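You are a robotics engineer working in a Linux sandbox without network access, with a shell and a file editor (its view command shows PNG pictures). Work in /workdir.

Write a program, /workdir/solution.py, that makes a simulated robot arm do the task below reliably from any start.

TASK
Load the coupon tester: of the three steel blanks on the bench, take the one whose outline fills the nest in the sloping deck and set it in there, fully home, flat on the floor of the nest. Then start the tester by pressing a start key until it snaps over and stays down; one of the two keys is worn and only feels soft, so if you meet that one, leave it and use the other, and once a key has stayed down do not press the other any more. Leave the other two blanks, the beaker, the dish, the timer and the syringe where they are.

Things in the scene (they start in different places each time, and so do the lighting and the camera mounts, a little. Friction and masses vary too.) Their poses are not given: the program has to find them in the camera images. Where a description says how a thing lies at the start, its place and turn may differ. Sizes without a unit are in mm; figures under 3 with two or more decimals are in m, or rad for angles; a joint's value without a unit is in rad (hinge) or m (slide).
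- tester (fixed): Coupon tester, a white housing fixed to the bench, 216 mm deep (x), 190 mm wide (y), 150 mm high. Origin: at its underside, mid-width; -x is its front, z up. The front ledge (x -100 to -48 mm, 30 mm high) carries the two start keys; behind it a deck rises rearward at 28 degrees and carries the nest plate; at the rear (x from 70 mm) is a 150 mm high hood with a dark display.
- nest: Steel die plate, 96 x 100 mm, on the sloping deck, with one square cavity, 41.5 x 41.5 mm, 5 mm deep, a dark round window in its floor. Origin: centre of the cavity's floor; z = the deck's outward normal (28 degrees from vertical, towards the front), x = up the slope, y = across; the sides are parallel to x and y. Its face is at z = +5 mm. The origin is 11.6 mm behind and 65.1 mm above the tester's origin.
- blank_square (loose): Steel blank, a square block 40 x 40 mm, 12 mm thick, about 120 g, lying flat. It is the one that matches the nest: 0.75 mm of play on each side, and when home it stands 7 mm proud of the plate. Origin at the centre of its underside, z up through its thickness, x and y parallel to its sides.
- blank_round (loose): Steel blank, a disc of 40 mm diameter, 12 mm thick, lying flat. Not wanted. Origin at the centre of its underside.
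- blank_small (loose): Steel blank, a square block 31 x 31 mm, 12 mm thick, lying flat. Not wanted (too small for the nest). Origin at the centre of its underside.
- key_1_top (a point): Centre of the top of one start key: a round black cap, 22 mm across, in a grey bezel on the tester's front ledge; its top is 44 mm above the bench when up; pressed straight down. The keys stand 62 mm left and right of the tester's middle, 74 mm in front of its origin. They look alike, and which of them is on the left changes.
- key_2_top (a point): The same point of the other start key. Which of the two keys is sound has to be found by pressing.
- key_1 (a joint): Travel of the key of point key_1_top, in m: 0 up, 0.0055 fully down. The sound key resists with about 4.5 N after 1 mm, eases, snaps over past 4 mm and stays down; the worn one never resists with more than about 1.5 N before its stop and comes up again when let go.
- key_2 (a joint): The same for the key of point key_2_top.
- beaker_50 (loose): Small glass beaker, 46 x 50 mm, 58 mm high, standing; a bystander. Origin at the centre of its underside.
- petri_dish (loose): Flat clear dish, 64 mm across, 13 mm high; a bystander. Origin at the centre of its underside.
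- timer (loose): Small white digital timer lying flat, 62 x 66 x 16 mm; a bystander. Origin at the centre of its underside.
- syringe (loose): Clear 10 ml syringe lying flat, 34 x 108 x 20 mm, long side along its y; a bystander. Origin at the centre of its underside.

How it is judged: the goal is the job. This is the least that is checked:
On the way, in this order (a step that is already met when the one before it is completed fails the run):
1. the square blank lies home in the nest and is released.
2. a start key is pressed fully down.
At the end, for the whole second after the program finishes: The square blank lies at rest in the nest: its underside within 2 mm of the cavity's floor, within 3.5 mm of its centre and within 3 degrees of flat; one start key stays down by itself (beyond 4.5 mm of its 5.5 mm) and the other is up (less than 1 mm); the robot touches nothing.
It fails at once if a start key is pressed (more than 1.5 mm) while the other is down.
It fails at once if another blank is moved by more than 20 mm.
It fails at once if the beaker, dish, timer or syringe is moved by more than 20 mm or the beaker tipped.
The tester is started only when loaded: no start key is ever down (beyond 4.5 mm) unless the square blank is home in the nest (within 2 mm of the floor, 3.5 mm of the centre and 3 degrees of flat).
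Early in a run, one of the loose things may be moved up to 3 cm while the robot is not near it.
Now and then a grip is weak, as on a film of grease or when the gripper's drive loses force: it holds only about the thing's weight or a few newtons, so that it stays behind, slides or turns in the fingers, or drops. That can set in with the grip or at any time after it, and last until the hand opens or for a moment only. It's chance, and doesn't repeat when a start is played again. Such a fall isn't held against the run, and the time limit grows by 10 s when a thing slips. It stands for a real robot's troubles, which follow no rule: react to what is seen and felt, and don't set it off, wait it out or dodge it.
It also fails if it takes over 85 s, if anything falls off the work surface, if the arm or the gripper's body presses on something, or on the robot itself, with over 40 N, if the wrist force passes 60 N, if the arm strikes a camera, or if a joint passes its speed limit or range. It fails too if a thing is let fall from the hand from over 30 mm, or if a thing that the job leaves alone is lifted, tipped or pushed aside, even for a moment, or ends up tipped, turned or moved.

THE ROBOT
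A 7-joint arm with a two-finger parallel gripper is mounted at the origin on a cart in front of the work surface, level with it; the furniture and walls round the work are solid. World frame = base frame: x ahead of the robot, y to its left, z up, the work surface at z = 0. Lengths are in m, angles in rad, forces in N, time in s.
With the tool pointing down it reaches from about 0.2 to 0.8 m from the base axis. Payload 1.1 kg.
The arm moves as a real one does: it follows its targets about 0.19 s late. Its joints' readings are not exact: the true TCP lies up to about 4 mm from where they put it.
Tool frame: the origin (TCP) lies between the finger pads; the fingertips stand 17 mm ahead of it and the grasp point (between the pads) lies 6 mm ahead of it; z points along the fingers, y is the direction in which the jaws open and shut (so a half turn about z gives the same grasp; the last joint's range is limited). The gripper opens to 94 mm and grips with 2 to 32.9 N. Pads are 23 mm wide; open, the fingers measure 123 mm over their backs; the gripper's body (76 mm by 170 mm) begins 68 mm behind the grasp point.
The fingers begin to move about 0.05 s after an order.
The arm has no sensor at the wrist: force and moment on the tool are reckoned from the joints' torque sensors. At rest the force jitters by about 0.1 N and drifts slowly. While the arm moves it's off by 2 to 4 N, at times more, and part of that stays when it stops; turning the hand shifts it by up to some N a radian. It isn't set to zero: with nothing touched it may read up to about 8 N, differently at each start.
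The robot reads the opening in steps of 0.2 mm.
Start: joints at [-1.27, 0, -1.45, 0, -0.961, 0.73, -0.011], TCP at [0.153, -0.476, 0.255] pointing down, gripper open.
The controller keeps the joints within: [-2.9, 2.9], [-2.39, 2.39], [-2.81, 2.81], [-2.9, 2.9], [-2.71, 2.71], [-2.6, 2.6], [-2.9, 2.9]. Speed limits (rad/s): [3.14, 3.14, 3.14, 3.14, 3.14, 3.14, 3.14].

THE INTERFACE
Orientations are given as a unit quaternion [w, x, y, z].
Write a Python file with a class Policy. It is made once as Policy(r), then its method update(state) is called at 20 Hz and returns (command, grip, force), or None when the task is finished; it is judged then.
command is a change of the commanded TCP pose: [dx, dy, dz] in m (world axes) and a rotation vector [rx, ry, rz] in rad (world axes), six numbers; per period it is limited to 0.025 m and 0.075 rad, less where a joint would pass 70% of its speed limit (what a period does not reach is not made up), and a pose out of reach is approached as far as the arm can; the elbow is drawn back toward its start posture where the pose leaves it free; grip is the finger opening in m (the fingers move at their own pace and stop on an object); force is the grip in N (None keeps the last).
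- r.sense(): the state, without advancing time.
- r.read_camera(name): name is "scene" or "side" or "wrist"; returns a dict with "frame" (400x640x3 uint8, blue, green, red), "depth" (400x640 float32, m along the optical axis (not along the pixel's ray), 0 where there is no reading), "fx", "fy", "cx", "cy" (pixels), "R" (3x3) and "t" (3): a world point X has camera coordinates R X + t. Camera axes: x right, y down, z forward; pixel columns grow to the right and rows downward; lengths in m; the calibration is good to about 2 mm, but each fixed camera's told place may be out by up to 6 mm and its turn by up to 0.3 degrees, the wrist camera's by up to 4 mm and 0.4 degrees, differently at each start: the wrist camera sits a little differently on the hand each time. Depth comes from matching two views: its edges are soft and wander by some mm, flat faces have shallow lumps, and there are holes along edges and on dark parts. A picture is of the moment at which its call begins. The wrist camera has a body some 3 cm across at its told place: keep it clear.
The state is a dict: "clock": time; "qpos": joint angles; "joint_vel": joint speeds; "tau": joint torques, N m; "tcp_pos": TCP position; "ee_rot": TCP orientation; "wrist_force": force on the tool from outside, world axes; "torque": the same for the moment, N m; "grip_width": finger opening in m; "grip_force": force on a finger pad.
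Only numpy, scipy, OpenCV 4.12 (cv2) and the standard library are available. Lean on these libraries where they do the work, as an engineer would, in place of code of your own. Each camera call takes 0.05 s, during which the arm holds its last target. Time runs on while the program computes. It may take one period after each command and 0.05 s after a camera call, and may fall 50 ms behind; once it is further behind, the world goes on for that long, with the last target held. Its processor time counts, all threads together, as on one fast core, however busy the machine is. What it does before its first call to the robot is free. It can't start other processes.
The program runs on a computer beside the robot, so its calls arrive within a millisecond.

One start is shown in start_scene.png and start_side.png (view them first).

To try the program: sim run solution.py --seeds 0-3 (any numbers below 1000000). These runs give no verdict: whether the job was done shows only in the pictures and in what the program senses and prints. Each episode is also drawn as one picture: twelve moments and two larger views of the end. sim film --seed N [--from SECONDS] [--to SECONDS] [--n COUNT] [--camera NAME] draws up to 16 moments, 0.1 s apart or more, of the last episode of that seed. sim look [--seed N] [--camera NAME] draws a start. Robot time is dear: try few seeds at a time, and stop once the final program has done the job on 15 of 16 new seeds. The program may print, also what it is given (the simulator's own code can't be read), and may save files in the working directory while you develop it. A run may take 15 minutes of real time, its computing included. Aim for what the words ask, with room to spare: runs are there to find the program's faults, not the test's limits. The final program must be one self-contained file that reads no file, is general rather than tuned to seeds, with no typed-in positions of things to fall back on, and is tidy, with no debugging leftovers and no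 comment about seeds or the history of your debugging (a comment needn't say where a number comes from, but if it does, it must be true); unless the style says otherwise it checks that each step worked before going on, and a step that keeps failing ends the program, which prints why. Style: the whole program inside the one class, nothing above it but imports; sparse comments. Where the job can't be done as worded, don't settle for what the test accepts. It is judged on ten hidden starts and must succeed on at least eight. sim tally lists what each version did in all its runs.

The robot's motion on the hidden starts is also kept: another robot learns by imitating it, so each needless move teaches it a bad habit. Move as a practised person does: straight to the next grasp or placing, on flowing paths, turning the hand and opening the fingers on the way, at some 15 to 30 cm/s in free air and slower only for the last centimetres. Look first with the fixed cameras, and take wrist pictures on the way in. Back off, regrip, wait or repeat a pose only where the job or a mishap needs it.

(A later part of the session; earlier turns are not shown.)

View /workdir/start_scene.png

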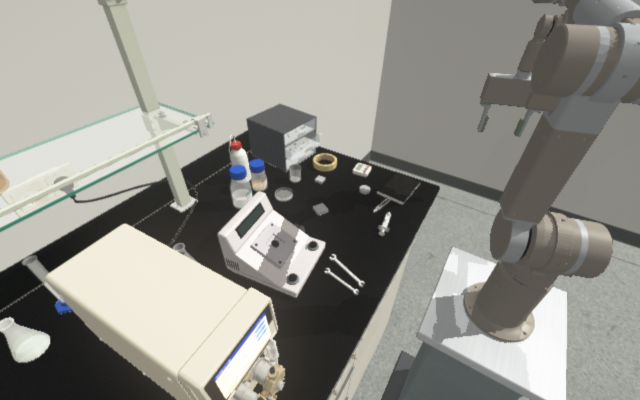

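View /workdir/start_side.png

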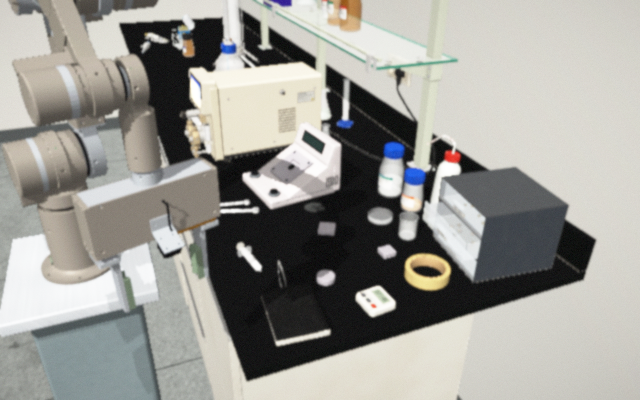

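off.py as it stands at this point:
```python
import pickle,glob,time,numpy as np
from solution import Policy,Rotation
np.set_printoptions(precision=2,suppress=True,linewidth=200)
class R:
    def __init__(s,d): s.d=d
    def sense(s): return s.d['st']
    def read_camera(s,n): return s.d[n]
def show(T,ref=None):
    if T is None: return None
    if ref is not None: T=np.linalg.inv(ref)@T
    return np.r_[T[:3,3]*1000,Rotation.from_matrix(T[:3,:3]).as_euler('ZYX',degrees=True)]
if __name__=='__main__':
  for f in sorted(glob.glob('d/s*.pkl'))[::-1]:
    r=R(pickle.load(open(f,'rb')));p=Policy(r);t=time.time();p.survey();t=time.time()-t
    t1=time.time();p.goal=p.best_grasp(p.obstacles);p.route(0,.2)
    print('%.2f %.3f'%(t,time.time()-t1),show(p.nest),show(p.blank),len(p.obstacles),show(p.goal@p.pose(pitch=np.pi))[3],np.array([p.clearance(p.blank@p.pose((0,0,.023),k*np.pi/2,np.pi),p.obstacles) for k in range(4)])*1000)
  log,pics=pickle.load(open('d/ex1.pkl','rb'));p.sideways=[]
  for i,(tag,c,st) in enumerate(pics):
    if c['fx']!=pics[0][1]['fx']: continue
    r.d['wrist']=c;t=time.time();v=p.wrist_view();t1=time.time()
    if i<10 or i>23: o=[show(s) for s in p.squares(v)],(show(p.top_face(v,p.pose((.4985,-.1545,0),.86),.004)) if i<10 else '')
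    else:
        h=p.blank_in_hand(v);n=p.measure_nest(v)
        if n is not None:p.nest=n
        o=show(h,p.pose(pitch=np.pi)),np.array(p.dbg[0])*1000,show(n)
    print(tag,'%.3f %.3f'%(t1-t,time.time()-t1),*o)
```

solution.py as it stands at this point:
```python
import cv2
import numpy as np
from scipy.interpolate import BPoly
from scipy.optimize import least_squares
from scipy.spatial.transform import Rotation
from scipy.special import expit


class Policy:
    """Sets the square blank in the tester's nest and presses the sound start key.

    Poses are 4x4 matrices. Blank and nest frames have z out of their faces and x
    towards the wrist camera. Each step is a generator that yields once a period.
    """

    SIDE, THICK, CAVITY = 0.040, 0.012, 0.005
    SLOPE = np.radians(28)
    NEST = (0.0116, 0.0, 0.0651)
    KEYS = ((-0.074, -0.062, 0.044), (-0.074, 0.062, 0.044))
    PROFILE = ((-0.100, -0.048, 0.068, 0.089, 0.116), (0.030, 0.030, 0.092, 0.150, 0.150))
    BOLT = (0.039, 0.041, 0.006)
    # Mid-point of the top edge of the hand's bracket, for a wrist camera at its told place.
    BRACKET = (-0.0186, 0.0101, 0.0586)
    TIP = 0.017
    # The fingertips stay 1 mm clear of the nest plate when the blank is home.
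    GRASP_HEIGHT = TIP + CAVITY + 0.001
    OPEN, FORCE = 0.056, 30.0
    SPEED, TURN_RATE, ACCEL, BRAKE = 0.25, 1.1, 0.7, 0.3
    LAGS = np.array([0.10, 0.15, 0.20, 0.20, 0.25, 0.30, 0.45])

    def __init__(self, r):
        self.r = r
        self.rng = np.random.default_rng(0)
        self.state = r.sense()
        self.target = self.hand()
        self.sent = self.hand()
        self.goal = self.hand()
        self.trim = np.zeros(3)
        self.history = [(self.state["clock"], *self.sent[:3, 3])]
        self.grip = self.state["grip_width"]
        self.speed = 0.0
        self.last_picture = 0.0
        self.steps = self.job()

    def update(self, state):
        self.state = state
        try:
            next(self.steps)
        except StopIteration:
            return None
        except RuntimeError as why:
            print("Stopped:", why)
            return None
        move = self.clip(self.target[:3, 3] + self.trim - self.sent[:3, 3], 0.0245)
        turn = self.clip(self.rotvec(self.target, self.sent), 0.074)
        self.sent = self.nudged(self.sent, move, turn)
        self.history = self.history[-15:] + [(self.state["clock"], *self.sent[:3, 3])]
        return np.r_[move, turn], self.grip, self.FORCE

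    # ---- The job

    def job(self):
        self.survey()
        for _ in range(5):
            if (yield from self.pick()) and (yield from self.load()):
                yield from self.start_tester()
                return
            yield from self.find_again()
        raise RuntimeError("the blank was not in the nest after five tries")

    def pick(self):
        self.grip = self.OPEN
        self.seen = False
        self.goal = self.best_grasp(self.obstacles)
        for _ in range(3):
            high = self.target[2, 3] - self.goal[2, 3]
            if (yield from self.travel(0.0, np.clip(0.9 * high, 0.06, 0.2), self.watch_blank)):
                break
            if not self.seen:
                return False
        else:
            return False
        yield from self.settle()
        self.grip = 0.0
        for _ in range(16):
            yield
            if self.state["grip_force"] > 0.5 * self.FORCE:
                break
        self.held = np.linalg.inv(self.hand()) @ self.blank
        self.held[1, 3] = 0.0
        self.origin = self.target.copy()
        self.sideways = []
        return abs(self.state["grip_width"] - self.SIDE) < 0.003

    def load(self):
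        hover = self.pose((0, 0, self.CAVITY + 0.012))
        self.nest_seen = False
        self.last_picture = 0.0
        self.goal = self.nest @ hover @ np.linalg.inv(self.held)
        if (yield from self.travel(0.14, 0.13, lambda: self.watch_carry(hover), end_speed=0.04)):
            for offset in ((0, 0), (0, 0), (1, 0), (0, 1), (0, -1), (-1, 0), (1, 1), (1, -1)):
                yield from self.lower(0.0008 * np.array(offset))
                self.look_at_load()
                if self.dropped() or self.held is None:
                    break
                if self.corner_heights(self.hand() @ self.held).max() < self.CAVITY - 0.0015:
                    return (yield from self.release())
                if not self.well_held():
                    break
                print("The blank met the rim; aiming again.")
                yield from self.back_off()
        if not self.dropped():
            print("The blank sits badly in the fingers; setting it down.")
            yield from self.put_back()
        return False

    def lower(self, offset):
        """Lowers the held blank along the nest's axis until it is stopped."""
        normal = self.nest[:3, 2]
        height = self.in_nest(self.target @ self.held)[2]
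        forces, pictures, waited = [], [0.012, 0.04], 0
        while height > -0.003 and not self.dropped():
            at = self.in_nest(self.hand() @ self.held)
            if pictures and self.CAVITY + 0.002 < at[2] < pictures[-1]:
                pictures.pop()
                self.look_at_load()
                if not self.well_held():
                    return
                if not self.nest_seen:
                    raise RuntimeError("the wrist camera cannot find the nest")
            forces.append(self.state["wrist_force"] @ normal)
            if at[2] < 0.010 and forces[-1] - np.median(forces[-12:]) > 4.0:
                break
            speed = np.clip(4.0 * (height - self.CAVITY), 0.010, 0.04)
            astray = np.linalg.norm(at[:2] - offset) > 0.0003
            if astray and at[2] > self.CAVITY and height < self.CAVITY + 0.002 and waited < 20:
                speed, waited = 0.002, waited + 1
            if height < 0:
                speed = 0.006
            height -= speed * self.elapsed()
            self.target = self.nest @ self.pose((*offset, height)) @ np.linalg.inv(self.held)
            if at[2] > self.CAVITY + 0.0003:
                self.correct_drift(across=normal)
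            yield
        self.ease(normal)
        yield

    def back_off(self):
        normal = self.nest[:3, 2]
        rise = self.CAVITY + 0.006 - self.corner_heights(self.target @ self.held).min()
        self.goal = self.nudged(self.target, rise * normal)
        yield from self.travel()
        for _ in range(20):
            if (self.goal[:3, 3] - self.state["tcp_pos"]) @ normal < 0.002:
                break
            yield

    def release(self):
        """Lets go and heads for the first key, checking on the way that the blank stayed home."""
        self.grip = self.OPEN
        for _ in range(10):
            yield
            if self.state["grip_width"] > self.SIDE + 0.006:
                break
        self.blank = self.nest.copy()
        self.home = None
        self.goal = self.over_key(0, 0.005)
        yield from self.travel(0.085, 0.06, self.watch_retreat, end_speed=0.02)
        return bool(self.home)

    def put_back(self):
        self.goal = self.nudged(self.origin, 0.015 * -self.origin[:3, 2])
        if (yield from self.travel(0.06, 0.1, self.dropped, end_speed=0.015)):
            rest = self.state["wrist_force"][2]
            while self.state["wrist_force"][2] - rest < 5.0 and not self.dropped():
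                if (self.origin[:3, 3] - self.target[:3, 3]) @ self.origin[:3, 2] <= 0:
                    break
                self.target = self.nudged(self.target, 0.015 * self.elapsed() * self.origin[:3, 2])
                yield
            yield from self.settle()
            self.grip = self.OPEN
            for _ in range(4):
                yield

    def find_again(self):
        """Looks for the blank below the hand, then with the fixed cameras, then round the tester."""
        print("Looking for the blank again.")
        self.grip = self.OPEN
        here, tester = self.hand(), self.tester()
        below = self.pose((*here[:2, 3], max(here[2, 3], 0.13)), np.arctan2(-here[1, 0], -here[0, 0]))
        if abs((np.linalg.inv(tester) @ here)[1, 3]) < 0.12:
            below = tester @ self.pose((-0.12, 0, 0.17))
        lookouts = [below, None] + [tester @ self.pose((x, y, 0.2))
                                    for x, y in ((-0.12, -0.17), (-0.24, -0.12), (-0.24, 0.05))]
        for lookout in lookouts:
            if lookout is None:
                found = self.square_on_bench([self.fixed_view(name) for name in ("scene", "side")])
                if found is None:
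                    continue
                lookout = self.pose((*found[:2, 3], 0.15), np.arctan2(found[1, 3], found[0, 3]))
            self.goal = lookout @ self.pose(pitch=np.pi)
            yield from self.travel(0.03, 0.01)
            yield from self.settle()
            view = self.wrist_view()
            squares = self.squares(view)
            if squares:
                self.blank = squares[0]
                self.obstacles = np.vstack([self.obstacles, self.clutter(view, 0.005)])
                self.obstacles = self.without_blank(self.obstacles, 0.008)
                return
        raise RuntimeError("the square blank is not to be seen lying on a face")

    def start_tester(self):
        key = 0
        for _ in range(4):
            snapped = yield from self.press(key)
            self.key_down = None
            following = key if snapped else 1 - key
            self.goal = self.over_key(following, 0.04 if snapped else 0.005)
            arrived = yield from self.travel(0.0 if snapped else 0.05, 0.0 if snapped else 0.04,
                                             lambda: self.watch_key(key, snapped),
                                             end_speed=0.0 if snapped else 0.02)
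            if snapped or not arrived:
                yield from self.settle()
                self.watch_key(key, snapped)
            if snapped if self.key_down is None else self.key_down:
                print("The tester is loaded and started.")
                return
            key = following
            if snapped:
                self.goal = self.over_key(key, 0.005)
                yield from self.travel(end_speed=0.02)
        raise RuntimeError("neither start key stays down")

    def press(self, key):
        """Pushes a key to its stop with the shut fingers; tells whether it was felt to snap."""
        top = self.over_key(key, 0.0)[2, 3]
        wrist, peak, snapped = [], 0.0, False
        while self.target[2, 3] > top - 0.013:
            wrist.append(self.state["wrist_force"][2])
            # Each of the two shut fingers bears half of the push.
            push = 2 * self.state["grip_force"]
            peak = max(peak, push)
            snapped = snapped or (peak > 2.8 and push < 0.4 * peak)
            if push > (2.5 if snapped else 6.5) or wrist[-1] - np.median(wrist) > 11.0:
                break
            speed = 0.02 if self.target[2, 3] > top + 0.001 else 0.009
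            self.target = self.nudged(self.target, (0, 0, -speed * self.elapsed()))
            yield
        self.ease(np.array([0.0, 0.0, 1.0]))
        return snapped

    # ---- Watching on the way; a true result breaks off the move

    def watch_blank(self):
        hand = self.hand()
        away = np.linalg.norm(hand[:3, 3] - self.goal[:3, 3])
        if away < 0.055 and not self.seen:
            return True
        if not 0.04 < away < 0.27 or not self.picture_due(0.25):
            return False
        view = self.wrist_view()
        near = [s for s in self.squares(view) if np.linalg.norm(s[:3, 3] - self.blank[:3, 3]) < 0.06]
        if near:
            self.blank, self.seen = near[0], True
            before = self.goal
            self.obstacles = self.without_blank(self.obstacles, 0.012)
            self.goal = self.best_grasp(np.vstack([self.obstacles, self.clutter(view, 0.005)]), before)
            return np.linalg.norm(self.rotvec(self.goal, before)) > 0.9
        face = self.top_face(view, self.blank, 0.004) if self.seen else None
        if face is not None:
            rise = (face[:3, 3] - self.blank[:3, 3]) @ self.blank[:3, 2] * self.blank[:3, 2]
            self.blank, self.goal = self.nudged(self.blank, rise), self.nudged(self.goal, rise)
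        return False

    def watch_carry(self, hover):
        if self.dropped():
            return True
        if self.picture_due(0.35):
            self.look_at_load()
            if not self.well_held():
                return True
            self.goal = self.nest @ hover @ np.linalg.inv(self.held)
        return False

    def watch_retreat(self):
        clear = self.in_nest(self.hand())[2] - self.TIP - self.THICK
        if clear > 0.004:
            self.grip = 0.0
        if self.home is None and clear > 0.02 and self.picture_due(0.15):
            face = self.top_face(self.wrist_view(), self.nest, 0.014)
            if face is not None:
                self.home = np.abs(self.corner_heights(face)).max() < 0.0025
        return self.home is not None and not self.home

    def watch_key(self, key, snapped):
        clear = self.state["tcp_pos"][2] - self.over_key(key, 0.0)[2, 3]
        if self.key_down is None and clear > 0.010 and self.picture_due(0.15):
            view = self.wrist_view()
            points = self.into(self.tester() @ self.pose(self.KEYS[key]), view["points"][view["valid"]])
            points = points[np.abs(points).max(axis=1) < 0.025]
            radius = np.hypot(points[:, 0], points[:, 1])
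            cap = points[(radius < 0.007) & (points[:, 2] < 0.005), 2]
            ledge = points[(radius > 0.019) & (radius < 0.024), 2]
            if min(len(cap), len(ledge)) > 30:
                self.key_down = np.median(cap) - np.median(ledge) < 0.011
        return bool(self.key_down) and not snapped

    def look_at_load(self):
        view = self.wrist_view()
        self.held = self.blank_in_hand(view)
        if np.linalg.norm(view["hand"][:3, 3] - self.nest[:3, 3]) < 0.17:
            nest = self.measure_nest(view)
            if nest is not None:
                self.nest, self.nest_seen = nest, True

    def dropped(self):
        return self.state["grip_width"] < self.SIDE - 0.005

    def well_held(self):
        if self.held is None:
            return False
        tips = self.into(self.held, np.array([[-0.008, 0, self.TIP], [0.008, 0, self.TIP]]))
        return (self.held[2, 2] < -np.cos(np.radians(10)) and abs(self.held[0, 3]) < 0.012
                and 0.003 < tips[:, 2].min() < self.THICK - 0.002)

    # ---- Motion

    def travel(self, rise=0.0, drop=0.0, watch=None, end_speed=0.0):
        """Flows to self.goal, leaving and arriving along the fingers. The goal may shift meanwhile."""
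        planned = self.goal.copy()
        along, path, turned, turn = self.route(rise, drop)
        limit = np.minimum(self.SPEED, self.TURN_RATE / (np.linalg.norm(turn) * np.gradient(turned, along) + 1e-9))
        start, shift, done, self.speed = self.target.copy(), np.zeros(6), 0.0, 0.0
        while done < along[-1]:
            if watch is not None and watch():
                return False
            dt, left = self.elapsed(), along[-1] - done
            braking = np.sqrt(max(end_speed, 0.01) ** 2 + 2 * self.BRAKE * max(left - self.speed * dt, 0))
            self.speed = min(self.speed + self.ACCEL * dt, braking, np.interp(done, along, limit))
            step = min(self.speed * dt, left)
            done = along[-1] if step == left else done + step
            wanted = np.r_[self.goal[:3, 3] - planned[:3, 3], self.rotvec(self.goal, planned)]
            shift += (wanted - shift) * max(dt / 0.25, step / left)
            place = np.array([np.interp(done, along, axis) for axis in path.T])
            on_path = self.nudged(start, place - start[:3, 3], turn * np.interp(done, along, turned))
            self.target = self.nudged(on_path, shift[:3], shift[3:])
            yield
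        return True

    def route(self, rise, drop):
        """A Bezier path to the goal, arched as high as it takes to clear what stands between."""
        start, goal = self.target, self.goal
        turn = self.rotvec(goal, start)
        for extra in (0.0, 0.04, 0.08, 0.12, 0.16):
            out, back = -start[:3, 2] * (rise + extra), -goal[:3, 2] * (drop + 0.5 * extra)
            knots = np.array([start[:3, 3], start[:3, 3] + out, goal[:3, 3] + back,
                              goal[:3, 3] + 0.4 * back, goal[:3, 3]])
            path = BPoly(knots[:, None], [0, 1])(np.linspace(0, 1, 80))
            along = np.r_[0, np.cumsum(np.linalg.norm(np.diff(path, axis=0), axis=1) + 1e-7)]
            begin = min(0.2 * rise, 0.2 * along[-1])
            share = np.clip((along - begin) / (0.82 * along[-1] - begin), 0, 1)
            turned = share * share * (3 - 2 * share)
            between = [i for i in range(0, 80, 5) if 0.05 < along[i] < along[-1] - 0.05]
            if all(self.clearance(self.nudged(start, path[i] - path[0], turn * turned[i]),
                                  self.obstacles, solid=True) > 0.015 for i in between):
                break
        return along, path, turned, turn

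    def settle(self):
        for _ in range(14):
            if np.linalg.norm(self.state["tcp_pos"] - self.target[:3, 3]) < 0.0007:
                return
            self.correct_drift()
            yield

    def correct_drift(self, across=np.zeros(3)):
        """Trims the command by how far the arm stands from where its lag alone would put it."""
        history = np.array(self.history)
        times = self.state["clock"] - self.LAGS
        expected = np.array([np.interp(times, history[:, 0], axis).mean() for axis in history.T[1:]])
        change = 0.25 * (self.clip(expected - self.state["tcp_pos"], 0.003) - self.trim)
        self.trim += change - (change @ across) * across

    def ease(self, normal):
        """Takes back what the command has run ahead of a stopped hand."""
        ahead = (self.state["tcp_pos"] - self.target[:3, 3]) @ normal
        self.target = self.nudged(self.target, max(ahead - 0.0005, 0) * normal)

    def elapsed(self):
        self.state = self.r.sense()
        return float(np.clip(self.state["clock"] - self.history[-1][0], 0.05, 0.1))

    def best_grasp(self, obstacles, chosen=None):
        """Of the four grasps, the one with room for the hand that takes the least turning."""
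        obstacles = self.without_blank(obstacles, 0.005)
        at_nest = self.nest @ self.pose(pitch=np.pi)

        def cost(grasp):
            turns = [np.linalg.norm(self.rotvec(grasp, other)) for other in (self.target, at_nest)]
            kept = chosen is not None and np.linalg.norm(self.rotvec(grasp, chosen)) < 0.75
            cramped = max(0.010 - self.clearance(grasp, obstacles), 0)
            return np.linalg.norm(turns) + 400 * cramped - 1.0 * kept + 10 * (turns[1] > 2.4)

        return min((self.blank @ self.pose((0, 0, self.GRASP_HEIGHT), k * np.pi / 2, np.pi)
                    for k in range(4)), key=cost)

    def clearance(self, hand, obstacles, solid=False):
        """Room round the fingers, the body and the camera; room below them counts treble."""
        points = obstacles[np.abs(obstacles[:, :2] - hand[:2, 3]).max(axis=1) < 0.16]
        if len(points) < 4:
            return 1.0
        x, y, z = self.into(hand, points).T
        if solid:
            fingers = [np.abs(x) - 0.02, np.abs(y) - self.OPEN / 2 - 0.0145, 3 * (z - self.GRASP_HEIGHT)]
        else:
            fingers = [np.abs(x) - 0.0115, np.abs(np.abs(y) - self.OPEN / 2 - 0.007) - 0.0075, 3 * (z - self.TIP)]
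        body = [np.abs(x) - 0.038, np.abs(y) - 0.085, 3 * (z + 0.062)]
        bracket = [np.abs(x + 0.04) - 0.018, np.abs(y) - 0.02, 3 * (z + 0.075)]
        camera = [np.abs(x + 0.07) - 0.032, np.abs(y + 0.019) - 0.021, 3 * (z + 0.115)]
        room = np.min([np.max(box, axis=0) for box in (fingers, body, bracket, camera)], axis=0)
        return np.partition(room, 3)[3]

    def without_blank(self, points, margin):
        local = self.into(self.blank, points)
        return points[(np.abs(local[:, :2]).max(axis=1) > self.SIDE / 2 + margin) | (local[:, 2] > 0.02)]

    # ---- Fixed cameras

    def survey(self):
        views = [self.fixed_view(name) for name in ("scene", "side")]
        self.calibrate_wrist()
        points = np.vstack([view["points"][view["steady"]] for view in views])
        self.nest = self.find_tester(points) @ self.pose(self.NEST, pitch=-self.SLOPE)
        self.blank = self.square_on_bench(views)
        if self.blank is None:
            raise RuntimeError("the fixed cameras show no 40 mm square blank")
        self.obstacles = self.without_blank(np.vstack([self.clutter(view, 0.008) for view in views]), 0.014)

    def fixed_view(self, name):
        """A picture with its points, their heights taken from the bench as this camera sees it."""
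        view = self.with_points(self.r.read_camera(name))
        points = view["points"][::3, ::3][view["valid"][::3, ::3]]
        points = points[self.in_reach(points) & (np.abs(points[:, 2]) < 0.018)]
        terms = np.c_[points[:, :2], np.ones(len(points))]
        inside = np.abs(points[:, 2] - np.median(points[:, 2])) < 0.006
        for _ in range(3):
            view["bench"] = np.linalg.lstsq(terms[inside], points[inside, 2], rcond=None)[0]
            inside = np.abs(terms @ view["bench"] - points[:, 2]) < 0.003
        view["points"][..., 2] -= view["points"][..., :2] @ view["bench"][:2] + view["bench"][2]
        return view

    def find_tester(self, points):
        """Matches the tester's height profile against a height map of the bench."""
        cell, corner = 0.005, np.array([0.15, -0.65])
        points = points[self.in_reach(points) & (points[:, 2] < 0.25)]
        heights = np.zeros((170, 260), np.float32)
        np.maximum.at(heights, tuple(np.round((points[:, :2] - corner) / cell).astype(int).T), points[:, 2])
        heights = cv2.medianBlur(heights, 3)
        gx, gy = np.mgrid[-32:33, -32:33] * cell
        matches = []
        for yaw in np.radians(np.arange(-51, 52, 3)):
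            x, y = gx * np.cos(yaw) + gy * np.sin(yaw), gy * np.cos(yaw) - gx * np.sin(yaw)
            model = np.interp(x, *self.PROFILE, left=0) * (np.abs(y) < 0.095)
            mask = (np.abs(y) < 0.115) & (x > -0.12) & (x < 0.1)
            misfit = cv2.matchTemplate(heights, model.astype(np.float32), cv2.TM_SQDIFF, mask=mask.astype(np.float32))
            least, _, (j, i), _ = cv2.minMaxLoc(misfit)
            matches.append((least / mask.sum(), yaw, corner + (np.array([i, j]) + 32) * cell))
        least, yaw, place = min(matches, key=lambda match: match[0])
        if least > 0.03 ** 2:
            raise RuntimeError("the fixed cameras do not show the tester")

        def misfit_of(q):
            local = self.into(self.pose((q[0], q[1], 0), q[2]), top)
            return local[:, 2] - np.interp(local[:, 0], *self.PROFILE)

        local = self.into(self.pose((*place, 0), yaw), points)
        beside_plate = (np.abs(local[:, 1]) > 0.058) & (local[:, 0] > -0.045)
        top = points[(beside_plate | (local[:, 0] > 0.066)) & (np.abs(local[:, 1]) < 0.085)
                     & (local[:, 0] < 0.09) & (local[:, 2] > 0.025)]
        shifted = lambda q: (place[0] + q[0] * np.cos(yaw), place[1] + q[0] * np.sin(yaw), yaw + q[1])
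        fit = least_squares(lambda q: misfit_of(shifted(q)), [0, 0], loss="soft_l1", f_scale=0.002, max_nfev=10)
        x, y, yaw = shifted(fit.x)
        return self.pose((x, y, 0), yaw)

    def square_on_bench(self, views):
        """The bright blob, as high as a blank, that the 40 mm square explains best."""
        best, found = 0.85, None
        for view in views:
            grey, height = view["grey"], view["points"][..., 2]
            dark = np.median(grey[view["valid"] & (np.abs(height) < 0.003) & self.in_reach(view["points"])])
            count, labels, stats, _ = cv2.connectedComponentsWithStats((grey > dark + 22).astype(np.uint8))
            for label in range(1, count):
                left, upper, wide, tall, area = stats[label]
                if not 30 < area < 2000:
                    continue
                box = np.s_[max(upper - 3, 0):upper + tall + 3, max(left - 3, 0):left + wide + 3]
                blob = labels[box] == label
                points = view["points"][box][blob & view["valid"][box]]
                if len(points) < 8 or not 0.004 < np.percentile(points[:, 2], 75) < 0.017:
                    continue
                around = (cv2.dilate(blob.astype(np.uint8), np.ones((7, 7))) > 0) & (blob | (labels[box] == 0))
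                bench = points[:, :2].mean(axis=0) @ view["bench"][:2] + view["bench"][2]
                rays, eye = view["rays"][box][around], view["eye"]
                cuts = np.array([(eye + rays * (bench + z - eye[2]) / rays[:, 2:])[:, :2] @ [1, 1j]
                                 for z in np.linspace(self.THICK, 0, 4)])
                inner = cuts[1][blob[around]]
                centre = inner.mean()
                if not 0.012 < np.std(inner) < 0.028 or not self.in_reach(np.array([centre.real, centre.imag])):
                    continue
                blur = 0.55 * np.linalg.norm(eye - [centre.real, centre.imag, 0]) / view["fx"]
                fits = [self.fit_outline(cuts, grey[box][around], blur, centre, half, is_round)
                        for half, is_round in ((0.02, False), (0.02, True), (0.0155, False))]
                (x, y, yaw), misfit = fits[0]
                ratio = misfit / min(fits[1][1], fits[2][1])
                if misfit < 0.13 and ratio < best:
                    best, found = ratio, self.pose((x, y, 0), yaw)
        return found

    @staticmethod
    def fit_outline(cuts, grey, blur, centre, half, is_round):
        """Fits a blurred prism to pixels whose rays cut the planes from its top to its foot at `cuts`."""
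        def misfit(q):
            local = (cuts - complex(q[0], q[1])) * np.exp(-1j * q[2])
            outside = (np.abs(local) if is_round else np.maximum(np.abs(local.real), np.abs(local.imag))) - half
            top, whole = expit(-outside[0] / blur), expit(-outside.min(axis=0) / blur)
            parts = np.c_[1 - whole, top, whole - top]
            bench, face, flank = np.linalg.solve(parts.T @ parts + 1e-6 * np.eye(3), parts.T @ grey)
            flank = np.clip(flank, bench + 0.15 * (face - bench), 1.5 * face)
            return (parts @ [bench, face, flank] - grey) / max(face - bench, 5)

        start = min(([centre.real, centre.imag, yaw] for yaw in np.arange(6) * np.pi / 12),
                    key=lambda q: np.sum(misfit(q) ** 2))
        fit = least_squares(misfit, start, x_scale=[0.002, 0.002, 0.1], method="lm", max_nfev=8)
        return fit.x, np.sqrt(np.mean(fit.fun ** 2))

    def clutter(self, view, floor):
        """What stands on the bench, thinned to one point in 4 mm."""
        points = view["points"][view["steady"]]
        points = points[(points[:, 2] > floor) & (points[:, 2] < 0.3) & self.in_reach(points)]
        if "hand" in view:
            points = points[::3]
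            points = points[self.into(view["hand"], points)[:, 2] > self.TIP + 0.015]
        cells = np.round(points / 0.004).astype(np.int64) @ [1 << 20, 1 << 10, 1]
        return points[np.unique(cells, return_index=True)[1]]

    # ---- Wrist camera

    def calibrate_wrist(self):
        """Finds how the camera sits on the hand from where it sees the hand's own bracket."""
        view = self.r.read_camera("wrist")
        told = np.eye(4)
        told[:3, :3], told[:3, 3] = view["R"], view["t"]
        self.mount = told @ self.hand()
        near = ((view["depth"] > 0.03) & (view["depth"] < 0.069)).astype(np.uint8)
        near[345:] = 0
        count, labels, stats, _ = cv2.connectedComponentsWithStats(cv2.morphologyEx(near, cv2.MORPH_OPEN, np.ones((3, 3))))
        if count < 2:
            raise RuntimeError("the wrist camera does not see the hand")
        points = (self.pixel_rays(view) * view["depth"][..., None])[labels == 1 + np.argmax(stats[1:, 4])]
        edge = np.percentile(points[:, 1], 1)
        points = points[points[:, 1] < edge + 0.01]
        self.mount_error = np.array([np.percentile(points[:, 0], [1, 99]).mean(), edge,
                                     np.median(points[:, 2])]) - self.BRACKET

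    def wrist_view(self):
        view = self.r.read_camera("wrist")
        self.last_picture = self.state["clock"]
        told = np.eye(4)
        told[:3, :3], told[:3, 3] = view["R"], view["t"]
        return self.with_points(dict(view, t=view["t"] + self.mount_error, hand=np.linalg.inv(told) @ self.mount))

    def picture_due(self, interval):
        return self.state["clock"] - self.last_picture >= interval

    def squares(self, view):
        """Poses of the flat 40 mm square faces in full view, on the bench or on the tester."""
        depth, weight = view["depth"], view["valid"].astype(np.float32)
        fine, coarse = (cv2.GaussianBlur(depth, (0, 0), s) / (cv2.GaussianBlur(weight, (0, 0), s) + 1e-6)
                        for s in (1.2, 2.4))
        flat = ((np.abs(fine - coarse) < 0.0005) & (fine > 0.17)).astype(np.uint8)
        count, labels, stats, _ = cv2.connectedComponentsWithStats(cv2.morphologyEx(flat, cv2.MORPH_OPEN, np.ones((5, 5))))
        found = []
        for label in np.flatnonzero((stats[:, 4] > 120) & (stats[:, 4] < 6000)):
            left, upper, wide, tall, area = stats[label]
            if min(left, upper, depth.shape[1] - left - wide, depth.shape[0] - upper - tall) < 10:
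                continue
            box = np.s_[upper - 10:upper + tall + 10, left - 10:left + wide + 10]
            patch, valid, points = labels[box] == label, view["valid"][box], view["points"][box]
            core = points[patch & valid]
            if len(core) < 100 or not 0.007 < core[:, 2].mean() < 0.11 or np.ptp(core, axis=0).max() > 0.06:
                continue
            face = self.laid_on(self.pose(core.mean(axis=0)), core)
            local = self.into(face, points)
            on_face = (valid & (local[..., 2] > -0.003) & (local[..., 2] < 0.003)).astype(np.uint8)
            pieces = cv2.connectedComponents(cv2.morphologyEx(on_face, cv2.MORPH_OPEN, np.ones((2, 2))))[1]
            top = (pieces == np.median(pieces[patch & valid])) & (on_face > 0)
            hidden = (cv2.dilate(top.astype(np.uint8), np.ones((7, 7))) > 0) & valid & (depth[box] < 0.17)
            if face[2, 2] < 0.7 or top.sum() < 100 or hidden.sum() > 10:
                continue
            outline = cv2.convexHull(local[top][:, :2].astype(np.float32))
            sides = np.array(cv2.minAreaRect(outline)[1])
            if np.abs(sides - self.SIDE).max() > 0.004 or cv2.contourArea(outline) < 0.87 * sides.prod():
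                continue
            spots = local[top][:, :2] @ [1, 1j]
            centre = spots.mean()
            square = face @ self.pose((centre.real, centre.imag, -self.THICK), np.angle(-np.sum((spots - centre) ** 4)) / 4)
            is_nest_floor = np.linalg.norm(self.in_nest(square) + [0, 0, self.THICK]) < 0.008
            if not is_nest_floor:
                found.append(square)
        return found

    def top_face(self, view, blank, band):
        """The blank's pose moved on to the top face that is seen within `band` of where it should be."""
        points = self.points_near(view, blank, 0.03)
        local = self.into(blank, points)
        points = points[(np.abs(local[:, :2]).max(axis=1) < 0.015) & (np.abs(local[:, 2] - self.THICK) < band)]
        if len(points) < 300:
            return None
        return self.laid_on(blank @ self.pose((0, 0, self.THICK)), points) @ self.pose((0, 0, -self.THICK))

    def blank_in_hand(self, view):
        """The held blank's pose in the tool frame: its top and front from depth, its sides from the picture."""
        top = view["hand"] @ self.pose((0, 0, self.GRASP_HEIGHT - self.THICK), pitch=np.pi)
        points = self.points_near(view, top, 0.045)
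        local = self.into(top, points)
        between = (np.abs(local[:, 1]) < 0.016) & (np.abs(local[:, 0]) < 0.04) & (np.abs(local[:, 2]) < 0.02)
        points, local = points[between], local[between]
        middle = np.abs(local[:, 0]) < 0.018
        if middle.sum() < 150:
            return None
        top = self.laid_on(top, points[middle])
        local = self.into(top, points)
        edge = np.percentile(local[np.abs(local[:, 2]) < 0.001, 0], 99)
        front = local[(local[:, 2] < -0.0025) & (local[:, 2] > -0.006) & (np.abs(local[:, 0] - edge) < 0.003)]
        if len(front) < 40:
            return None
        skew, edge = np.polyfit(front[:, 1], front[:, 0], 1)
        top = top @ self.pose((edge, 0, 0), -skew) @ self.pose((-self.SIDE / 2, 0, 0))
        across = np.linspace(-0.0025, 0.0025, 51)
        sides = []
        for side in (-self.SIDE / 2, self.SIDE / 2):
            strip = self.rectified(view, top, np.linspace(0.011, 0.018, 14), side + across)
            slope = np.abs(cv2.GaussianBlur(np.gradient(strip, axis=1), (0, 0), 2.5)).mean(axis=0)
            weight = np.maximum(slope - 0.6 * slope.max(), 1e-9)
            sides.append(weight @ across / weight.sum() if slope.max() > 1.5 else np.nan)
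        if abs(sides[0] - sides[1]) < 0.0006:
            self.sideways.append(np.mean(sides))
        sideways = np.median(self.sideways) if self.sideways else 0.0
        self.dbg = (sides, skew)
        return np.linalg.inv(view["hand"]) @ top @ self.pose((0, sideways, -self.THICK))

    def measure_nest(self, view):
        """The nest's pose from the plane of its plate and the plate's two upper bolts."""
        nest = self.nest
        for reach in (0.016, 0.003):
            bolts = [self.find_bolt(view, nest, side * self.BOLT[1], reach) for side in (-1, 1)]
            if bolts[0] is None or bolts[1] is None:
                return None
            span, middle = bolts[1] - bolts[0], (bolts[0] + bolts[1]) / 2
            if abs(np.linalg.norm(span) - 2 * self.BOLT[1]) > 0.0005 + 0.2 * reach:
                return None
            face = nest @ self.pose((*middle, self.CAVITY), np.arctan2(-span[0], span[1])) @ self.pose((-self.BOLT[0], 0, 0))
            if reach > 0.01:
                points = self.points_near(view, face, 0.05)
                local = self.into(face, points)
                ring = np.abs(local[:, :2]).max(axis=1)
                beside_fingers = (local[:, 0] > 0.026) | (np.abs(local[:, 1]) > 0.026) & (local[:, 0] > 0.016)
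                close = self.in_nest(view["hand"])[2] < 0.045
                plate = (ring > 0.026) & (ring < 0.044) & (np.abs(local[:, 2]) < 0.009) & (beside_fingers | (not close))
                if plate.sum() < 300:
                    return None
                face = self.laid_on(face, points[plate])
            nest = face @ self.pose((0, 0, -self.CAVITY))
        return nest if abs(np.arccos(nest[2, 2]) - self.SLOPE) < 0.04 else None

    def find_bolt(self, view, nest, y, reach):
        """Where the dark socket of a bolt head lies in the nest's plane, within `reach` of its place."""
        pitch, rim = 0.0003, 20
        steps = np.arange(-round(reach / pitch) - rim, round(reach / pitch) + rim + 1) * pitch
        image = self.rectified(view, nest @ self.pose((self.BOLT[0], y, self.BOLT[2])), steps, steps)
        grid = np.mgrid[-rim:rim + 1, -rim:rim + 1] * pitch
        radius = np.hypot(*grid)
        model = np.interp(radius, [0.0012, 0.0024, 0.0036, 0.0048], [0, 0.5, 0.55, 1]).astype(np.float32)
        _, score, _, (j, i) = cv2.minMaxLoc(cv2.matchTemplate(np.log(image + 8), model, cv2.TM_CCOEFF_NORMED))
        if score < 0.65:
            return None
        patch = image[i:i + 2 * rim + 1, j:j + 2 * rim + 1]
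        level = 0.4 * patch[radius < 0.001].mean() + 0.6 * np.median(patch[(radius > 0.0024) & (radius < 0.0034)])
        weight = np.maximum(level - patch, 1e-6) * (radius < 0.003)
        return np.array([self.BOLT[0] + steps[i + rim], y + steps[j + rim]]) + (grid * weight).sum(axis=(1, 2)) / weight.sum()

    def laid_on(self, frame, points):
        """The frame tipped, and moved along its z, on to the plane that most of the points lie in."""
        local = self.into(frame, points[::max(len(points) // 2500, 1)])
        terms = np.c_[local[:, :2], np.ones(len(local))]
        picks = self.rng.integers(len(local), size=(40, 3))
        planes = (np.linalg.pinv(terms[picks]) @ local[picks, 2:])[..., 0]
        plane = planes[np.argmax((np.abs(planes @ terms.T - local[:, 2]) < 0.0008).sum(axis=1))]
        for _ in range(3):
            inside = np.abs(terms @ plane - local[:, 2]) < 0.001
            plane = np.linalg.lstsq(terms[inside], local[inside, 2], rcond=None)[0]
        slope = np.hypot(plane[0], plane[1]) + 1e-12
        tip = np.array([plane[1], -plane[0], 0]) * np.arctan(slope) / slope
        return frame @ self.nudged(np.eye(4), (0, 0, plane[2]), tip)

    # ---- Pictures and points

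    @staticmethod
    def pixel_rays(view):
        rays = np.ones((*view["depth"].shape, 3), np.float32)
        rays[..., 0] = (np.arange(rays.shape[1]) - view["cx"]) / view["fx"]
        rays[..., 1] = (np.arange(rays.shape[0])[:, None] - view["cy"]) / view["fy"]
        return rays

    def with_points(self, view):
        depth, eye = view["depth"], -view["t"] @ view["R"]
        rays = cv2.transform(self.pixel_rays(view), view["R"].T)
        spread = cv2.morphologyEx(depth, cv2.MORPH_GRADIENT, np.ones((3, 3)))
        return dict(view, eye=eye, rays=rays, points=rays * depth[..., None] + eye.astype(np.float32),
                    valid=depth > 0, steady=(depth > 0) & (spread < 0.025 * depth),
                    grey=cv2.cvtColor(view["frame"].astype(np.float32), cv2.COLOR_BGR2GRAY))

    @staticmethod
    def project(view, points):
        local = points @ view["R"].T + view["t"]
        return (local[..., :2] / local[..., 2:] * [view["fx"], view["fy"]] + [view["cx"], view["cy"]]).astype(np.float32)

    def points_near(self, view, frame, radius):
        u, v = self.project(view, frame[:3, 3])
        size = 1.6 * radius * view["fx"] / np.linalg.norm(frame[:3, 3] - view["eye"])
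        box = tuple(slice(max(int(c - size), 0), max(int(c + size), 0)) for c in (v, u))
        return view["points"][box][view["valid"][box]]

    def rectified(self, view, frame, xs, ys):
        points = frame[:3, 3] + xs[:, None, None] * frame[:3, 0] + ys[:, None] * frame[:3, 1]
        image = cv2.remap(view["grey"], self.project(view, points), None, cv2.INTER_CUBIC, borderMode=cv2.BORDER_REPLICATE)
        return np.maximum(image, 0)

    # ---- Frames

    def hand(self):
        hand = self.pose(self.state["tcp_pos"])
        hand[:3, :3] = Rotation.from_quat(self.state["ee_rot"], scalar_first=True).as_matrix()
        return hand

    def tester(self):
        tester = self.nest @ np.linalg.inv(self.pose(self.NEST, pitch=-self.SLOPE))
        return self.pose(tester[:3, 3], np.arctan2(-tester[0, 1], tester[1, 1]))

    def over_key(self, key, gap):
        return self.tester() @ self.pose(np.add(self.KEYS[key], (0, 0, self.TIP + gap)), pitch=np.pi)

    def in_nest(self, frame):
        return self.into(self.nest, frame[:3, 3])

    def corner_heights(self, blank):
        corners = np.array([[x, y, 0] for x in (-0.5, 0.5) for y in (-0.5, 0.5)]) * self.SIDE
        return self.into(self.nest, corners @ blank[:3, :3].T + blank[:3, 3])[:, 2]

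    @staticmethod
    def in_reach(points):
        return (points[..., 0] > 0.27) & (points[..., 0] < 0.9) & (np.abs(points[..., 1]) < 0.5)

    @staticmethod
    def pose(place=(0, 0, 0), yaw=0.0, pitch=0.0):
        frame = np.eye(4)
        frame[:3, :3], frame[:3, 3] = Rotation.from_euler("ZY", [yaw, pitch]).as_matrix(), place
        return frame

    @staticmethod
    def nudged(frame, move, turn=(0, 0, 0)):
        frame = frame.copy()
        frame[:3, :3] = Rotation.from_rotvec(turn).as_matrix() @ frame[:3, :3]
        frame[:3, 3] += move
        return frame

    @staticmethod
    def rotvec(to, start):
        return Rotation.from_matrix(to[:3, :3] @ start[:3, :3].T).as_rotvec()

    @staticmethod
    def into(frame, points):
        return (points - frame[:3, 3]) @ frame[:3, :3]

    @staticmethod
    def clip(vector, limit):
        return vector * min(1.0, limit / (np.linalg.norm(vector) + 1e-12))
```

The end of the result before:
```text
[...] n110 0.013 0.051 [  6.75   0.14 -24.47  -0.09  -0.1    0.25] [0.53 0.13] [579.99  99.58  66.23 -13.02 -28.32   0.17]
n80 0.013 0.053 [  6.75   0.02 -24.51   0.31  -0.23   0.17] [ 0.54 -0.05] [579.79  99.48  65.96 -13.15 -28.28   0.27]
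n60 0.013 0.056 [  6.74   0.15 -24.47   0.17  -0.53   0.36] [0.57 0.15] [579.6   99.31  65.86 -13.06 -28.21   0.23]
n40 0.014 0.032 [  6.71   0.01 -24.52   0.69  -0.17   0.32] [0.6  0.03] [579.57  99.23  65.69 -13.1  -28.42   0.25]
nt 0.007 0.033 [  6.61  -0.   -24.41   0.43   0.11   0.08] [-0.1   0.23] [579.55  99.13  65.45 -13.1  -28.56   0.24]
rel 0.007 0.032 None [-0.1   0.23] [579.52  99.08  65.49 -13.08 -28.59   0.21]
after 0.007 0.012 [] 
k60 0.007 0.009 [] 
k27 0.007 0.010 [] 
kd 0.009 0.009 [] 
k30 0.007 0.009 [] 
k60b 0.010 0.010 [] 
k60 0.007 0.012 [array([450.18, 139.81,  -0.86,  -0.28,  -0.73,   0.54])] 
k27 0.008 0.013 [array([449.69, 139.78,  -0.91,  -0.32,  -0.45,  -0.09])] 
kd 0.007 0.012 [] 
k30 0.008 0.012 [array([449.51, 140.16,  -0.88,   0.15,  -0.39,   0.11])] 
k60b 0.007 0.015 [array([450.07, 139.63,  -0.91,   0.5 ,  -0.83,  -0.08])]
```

```bash
cd /workdir; python3 - <<'E'
s=open('solution.py').read()
a=s.index("        skew, edge = np.polyfit(");b=s.index("    def measure_nest")
s=s[:a]+'''        top = top @ self.pose((np.median(front[:, 0]) - self.SIDE / 2, 0, 0))
        half = self.SIDE / 2
        sides = [self.edge_offset(view, top @ self.pose((0.0145, y, 0), np.pi / 2), 0.0035, 0.0025) for y in (-half, half)]
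        foot = [self.edge_offset(view, top @ self.pose((half, y, -self.THICK)), 0.008, 0.0012) for y in (-0.009, 0.009)]
        # The pads fix the sideways place and the turn, so these are pooled over the pictures.
        if abs(sides[0] - sides[1]) < 0.0005:
            self.sideways.append(np.mean(sides))
        if abs(foot[0] - foot[1]) < 0.001:
            self.skews.append((foot[0] - foot[1]) / 0.018)
        skew = np.median(self.skews or [0.0])
        sideways = np.median(self.sideways or [0.0]) - 0.0145 * skew
        self.dbg = (sides, foot)
        return np.linalg.inv(view["hand"]) @ top @ self.pose((0, sideways, -self.THICK), skew)

    def edge_offset(self, view, frame, length, reach):
        """Where along the frame's x an edge parallel to its y lies; NaN if it is too faint."""
        across = np.arange(-reach - 0.0008, reach + 0.0008, 0.0001)
        strip = self.rectified(view, frame, across, np.linspace(-length, length, 24))
        slope = np.abs(cv2.GaussianBlur(np.gradient(strip, axis=0), (0, 0), 2.0)).mean(axis=1)
        weight = np.maximum(slope - 0.6 * slope.max(), 1e-9) * (np.abs(across - across[slope.argmax()]) < 0.0008)
        return weight @ across / weight.sum() if slope.max() > 2.0 else np.nan

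'''+s[b:]
s=s.replace("self.sideways = []\n","self.sideways, self.skews = [], []\n")
s=s.replace('''        for reach in (0.016, 0.003):
            bolts''','''        for rough, reach in ((True, 0.006 if self.nest_seen else 0.024), (False, 0.002)):
            bolts''').replace("> 0.0005 + 0.2 * reach:","> (0.004 if rough else 0.001):").replace("if reach > 0.01:","if rough:")
open('solution.py','w').write(s)
E
sed -i 's/p.sideways=\[\]/p.sideways=[];p.skews=[];p.nest_seen=False/; s/np.array(p.dbg\[0\])/np.ravel(p.dbg)/; s/p.nest=n/p.nest=n;p.nest_seen=True/' off.py
export OMP_NUM_THREADS=1 OPENBLAS_NUM_THREADS=1; python3 off.py | sed -n 17,28p; python3 - <<'E'
import cProfile,pstats,pickle,cv2
cv2.setNumThreads(0)
from off import *
p=Policy(R(pickle.load(open('d/s0_873.pkl','rb'))));p.survey()
cProfile.run('p.survey()','/tmp/p');pstats.Stats('/tmp/p').sort_stats('cumtime').print_stats(16)
E
```

```text
gr 0.008 0.019 [  6.74  -0.21 -24.53   1.06  -0.48   0.24] [ 0.01 -0.    0.03 -0.3 ] None
lift 0.009 0.019 [  6.75  -0.2  -24.51   1.08  -0.21   0.3 ] [ 0.08 -0.03 -0.02 -0.36] None
ton_mv 0.009 0.018 [  6.64  -0.14 -24.47   1.06  -0.04   0.61] [ 0.09 -0.08  0.06 -0.27] None
ton_mv 0.007 0.019 [  6.76  -0.17 -24.47   1.06  -0.21   0.39] [ 0.07 -0.03 -0.01 -0.34] None
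ton_mv 0.007 0.031 [  6.69  -0.19 -24.5    1.06  -0.33   0.31] [ 0.03   nan -0.33 -0.68] [579.48  98.56  66.24 -13.31 -28.4    0.32]
ton_mv 0.007 0.031 [  6.75  -0.23 -24.48   1.08  -0.24   0.14] [ 0.55   nan -0.28 -0.66] [579.95  99.54  66.28 -13.17 -28.36   0.28]
n110 0.008 0.032 [  6.74  -0.21 -24.47   1.09  -0.1    0.25] [ 0.53   nan -0.24 -0.6 ] [579.99  99.58  66.23 -13.02 -28.32   0.17]
n80 0.008 0.033 [  6.7   -0.23 -24.51   1.11  -0.23   0.16] [ 0.51   nan -0.08 -0.57] [579.79  99.48  65.96 -13.15 -28.28   0.27]
n60 0.008 0.058 [  6.7   -0.19 -24.47   1.09  -0.54   0.35] [ 0.54   nan -0.06 -0.33] [579.6   99.31  65.86 -13.06 -28.21   0.23]
n40 0.013 0.059 [  6.68  -0.19 -24.52   1.08  -0.17   0.32] [ 0.52   nan -0.13 -0.46] [579.57  99.23  65.69 -13.1  -28.42   0.25]
nt 0.012 0.058 [  6.58  -0.25 -24.41   1.09   0.11   0.08] [ 0.5  -0.47 -0.22 -0.57] [579.55  99.13  65.45 -13.1  -28.56   0.24]
rel 0.011 0.058 None [ 0.5  -0.47 -0.22 -0.57] [579.52  99.08  65.49 -13.08 -28.59   0.21]
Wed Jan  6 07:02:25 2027    /tmp/p

         93181 function calls (93043 primitive calls) in 1.248 seconds

   Ordered by: cumulative time
   List reduced from 294 to 16 due to restriction <16>

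   ncalls  tottime  percall  cumtime  percall filename:lineno(function)
        1    0.000    0.000    1.248    1.248 {built-in method builtins.exec}
        1    0.003    0.003    1.248    1.248 <string>:1(<module>)
        1    0.017    0.017    1.245    1.245 /workdir/solution.py:430(survey)
        1    0.015    0.015    0.792    0.792 /workdir/solution.py:453(find_tester)
       35    0.741    0.021    0.741    0.021 {matchTemplate}
        1    0.012    0.012    0.349    0.349 /workdir/solution.py:486(square_on_bench)
       18    0.001    0.000    0.314    0.017 /workdir/solution.py:520(fit_outline)
      640    0.097    0.000    0.201    0.000 /workdir/solution.py:523(misfit)
       18    0.005    0.000    0.196    0.011 {built-in method scipy.optimize._minpack._lmder}
```

```bash
cd /workdir; python3 - <<'E'
s=open('solution.py').read()
a=s.index("        cell, corner = 0.005");b=s.index("    def square_on_bench")
s=s[:a]+'''        cell, corner = 0.01, np.array([0.15, -0.65])
        points = points[self.in_reach(points) & (points[:, 2] > 0.02) & (points[:, 2] < 0.25)]
        heights = np.zeros((85, 130), np.float32)
        np.maximum.at(heights, tuple(np.round((points[:, :2] - corner) / cell).astype(int).T), points[:, 2])
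        gx, gy = np.mgrid[-16:17, -16:17] * cell
        matches = []
        for yaw in np.radians(np.arange(-50, 51, 5)):
            x, y = gx * np.cos(yaw) + gy * np.sin(yaw), gy * np.cos(yaw) - gx * np.sin(yaw)
            model = np.interp(x + cell / 2, *self.PROFILE, left=0) * (np.abs(y) < 0.1)
            mask = (np.abs(y) < 0.125) & (x > -0.125) & (x < 0.1)
            misfit = cv2.matchTemplate(heights, model.astype(np.float32), cv2.TM_SQDIFF, mask=mask.astype(np.float32))
            least, _, (j, i), _ = cv2.minMaxLoc(misfit)
            matches.append((least / mask.sum(), yaw, corner + (np.array([i, j]) + 16) * cell))
        least, yaw, place = min(matches, key=lambda match: match[0])
        if least > 0.035 ** 2:
            raise RuntimeError("the fixed cameras do not show the tester")
        tester = self.pose((*place, 0), yaw)
        x, y, z = self.into(tester, points).T
        top = (np.abs(y) < 0.085) & (x > -0.045) & (x < 0.09) & ((np.abs(y) > 0.06) | (x > 0.066))
        fit = least_squares(lambda q: z[top] - np.interp(x[top] - q[0] + q[1] * y[top], *self.PROFILE),
                            [0, 0], loss="soft_l1", f_scale=0.002, max_nfev=10)
        tester = tester @ self.pose((fit.x[0], 0, 0), fit.x[1])
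        x, y, z = self.into(tester, points).T
        deck = (np.abs(y) < 0.12) & (np.abs(x + 0.02) < 0.075) & (np.abs(z - np.interp(x, *self.PROFILE)) < 0.004)
        return tester @ self.pose((0, np.percentile(y[deck], [1.5, 98.5]).mean(), 0))

'''+s[b:]
s=s.replace('''                    best, found = ratio, self.pose((x, y, 0), yaw)
''','''                    best, found = ratio, self.pose((x, y, 0), yaw)
            if best < 0.55:
                break
''')
s=s.replace("        self.r = r\n","        cv2.setNumThreads(0)\n        self.r = r\n")
open('solution.py','w').write(s)
E
export OMP_NUM_THREADS=1 OPENBLAS_NUM_THREADS=1; python3 off.py | head -6
cat > tail.py <<'E'

import pickle,os,time
_Base=Policy
def _s(T,ref=None):
    if T is None: return None
    if ref is not None: T=np.linalg.inv(ref)@T
    return np.r_[T[:3,3]*1000,Rotation.from_matrix(T[:3,:3]).as_euler('ZYX',degrees=True)].round(2).tolist()
class _R:
    def __init__(s,r): s.r=r;s.pics=[]
    def sense(s): return s.r.sense()
    def read_camera(s,n):
        st=s.r.sense();c=s.r.read_camera(n);s.pics.append((n,c,st));return c
class Policy(_Base):
    def __init__(s,r):
        s.log=[];s.tag='';s.notes=[];super().__init__(_R(r))
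        for n in 'pick load lower back_off release put_back find_again press settle'.split(): s.wrap(n)
    def wrap(s,n):
        f=getattr(s,n)
        def g(*a):
            t=s.state['clock'];old=s.tag;s.tag=n;v=yield from f(*a);s.tag=old
            x=''
            if n=='pick': x=(_s(s.blank),'w %.1f'%(s.state['grip_width']*1000),'mount',(s.mount_error*1000).round(1).tolist())
            if n=='lower' and s.held is not None: x=(_s(s.hand()@s.held,s.nest),'held',_s(s.held,s.pose(pitch=np.pi)),len(s.sideways),len(s.skews))
            if n=='load': x=('nest',_s(s.nest),'coarse',_s(s.nest0,s.nest))
            if n!='settle': print('%.1f-%.1f'%(t,s.state['clock']),n,v,*x)
            return v
        setattr(s,n,g)
    def survey(s):
        super().survey();s.nest0=s.nest;print('survey %.2f'%s.r.sense()['clock'],_s(s.blank))
    def look_at_load(s):
        super().look_at_load();s.notes.append((s.state['clock'],'load',_s(s.held,s.pose(pitch=np.pi)),_s(s.nest)))
    def squares(s,v):
        q=super().squares(v);s.notes.append((s.state['clock'],'sq',[_s(x) for x in q]));return q
    def top_face(s,*a):
        q=super().top_face(*a);s.notes.append((s.state['clock'],'top',_s(q,a[1])))
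        if a[1] is s.nest: print('   home check',_s(q,a[1]))
        return q
    def update(s,st):
        c=super().update(st)
        held=getattr(s,'held',None)
        s.log.append((s.tag,st,s.target.copy(),s.trim.copy(),None if held is None else _s(s.hand()@held,s.nest)))
        if c is None:
            name='d/r%d_%d'%(time.time()%100000,os.getpid());print('end %.1f'%st['clock'],'key_down',getattr(s,'key_down',None),name)
            pickle.dump((s.log,s.notes),open(name+'.log','wb'))
            for i in range(0,len(s.r.pics),30): pickle.dump(s.r.pics[i:i+30],open(name+'.p%d'%(i//30),'wb'))
        return c
E
cat > go.sh <<'E'
cat solution.py tail.py $2 > dev.py; sim run dev.py --seeds $1
E
cat > lg.py <<'E'
import pickle,sys,numpy as np
np.set_printoptions(precision=2,suppress=True,linewidth=200)
log,notes=pickle.load(open(sys.argv[1]+'.log','rb'));a,b=float(sys.argv[2]),float(sys.argv[3]);k=int(sys.argv[4]) if len(sys.argv)>4 else 1
for n in notes:
    if a<=n[0]<=b: print('%.2f'%n[0],*n[1:])
for i,(tag,st,T,trim,h) in enumerate(log):
    if k and a<=st['clock']<=b and i%k==0:
        v=np.linalg.norm(st['tcp_pos']-log[i-1][1]['tcp_pos'])/(st['clock']-log[i-1][1]['clock'])
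        print(tag,'%.2f'%st['clock'],(st['tcp_pos']*1000).round(1),'v%.0f'%(v*1000),trim*1000,st['wrist_force'].round(1),'%.1f %.1f'%(st['grip_width']*1000,st['grip_force']),h if tag in('lower','back_off') else '')
E
sh go.sh 1
```

```text
0.62 0.081 [620.98 107.48  65.1  -11.52 -28.    -0.  ] [557.07 -39.77   0.    13.46   0.     0.  ] 32020 -76.54139524444987 [14.33  9.75 14.33  9.75]
0.64 0.082 [629.94 171.69  65.1   -6.27 -28.    -0.  ] [ 671.81 -194.36    0.     14.01    0.      0.  ] 30820 14.01292093025839 [13.21 -0.82 18.06 -0.82]
0.61 0.079 [562.73 118.11  65.1    2.91 -28.    -0.  ] [ 599.28 -219.06    0.     59.06    0.      0.  ] 31839 -30.93791803305998 [42.67 11.67 42.67 11.67]
0.64 0.079 [606.82 132.94  65.1   12.45 -28.     0.  ] [ 664.64 -130.59    0.     55.      0.      0.  ] 32107 -34.9984230223268 [22.53 27.69 22.53 27.69]
0.48 0.041 [594.46 177.23  65.1  -11.3  -28.    -0.  ] [ 593.1  -209.96    0.     59.58    0.      0.  ] 31577 -30.418192081552544 [50.34 19.41 50.34 19.41]
0.34 0.044 [572.39  97.03  65.1  -13.44 -28.    -0.  ] [ 491.17 -154.64    0.     50.02    0.      0.  ] 31595 -39.97925505649211 [28.99 50.57 28.99 50.57]
seed 1: ran (13.46 s, 0.11 s of it while the program computed)
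  peaks (forces smoothed over 0.04 s; joint_speed as a share of its limit): {'wrist_N': 48.74, 'joint_speed': 0.3}
  printed:
    survey 0.26 [664.62, -130.56, 0.0, 55.0, 0.0, 0.0]
    0.0-4.4 pick True [686.35, -139.91, -0.82, -33.99, -0.3, -0.13] w 39.6 mount [-3.1, 1.2, -0.7]
    6.6-8.6 lower None [-0.85, -0.03, 0.23, -0.0, -0.29, -0.01] held [-0.4, -0.68, -21.66, 0.23, 0.3, 0.25] 4 7
       home check [-0.06, -0.05, 0.09, -0.0, 0.27, -0.25]
    8.6-10.1 release True
    4.4-10.1 load True nest [604.73, 135.82, 65.35, 13.63, -28.39, -0.26] coarse [1.03, -3.64, -0.86, -1.23, 0.39, -0.41]
    10.1-11.1 press True
    The tester is loaded and started.
    end 12.2 key_down True d/r19035_1346
seed 1 drawn, picture: /workdir/pics/film_8_1.png
1 run
```

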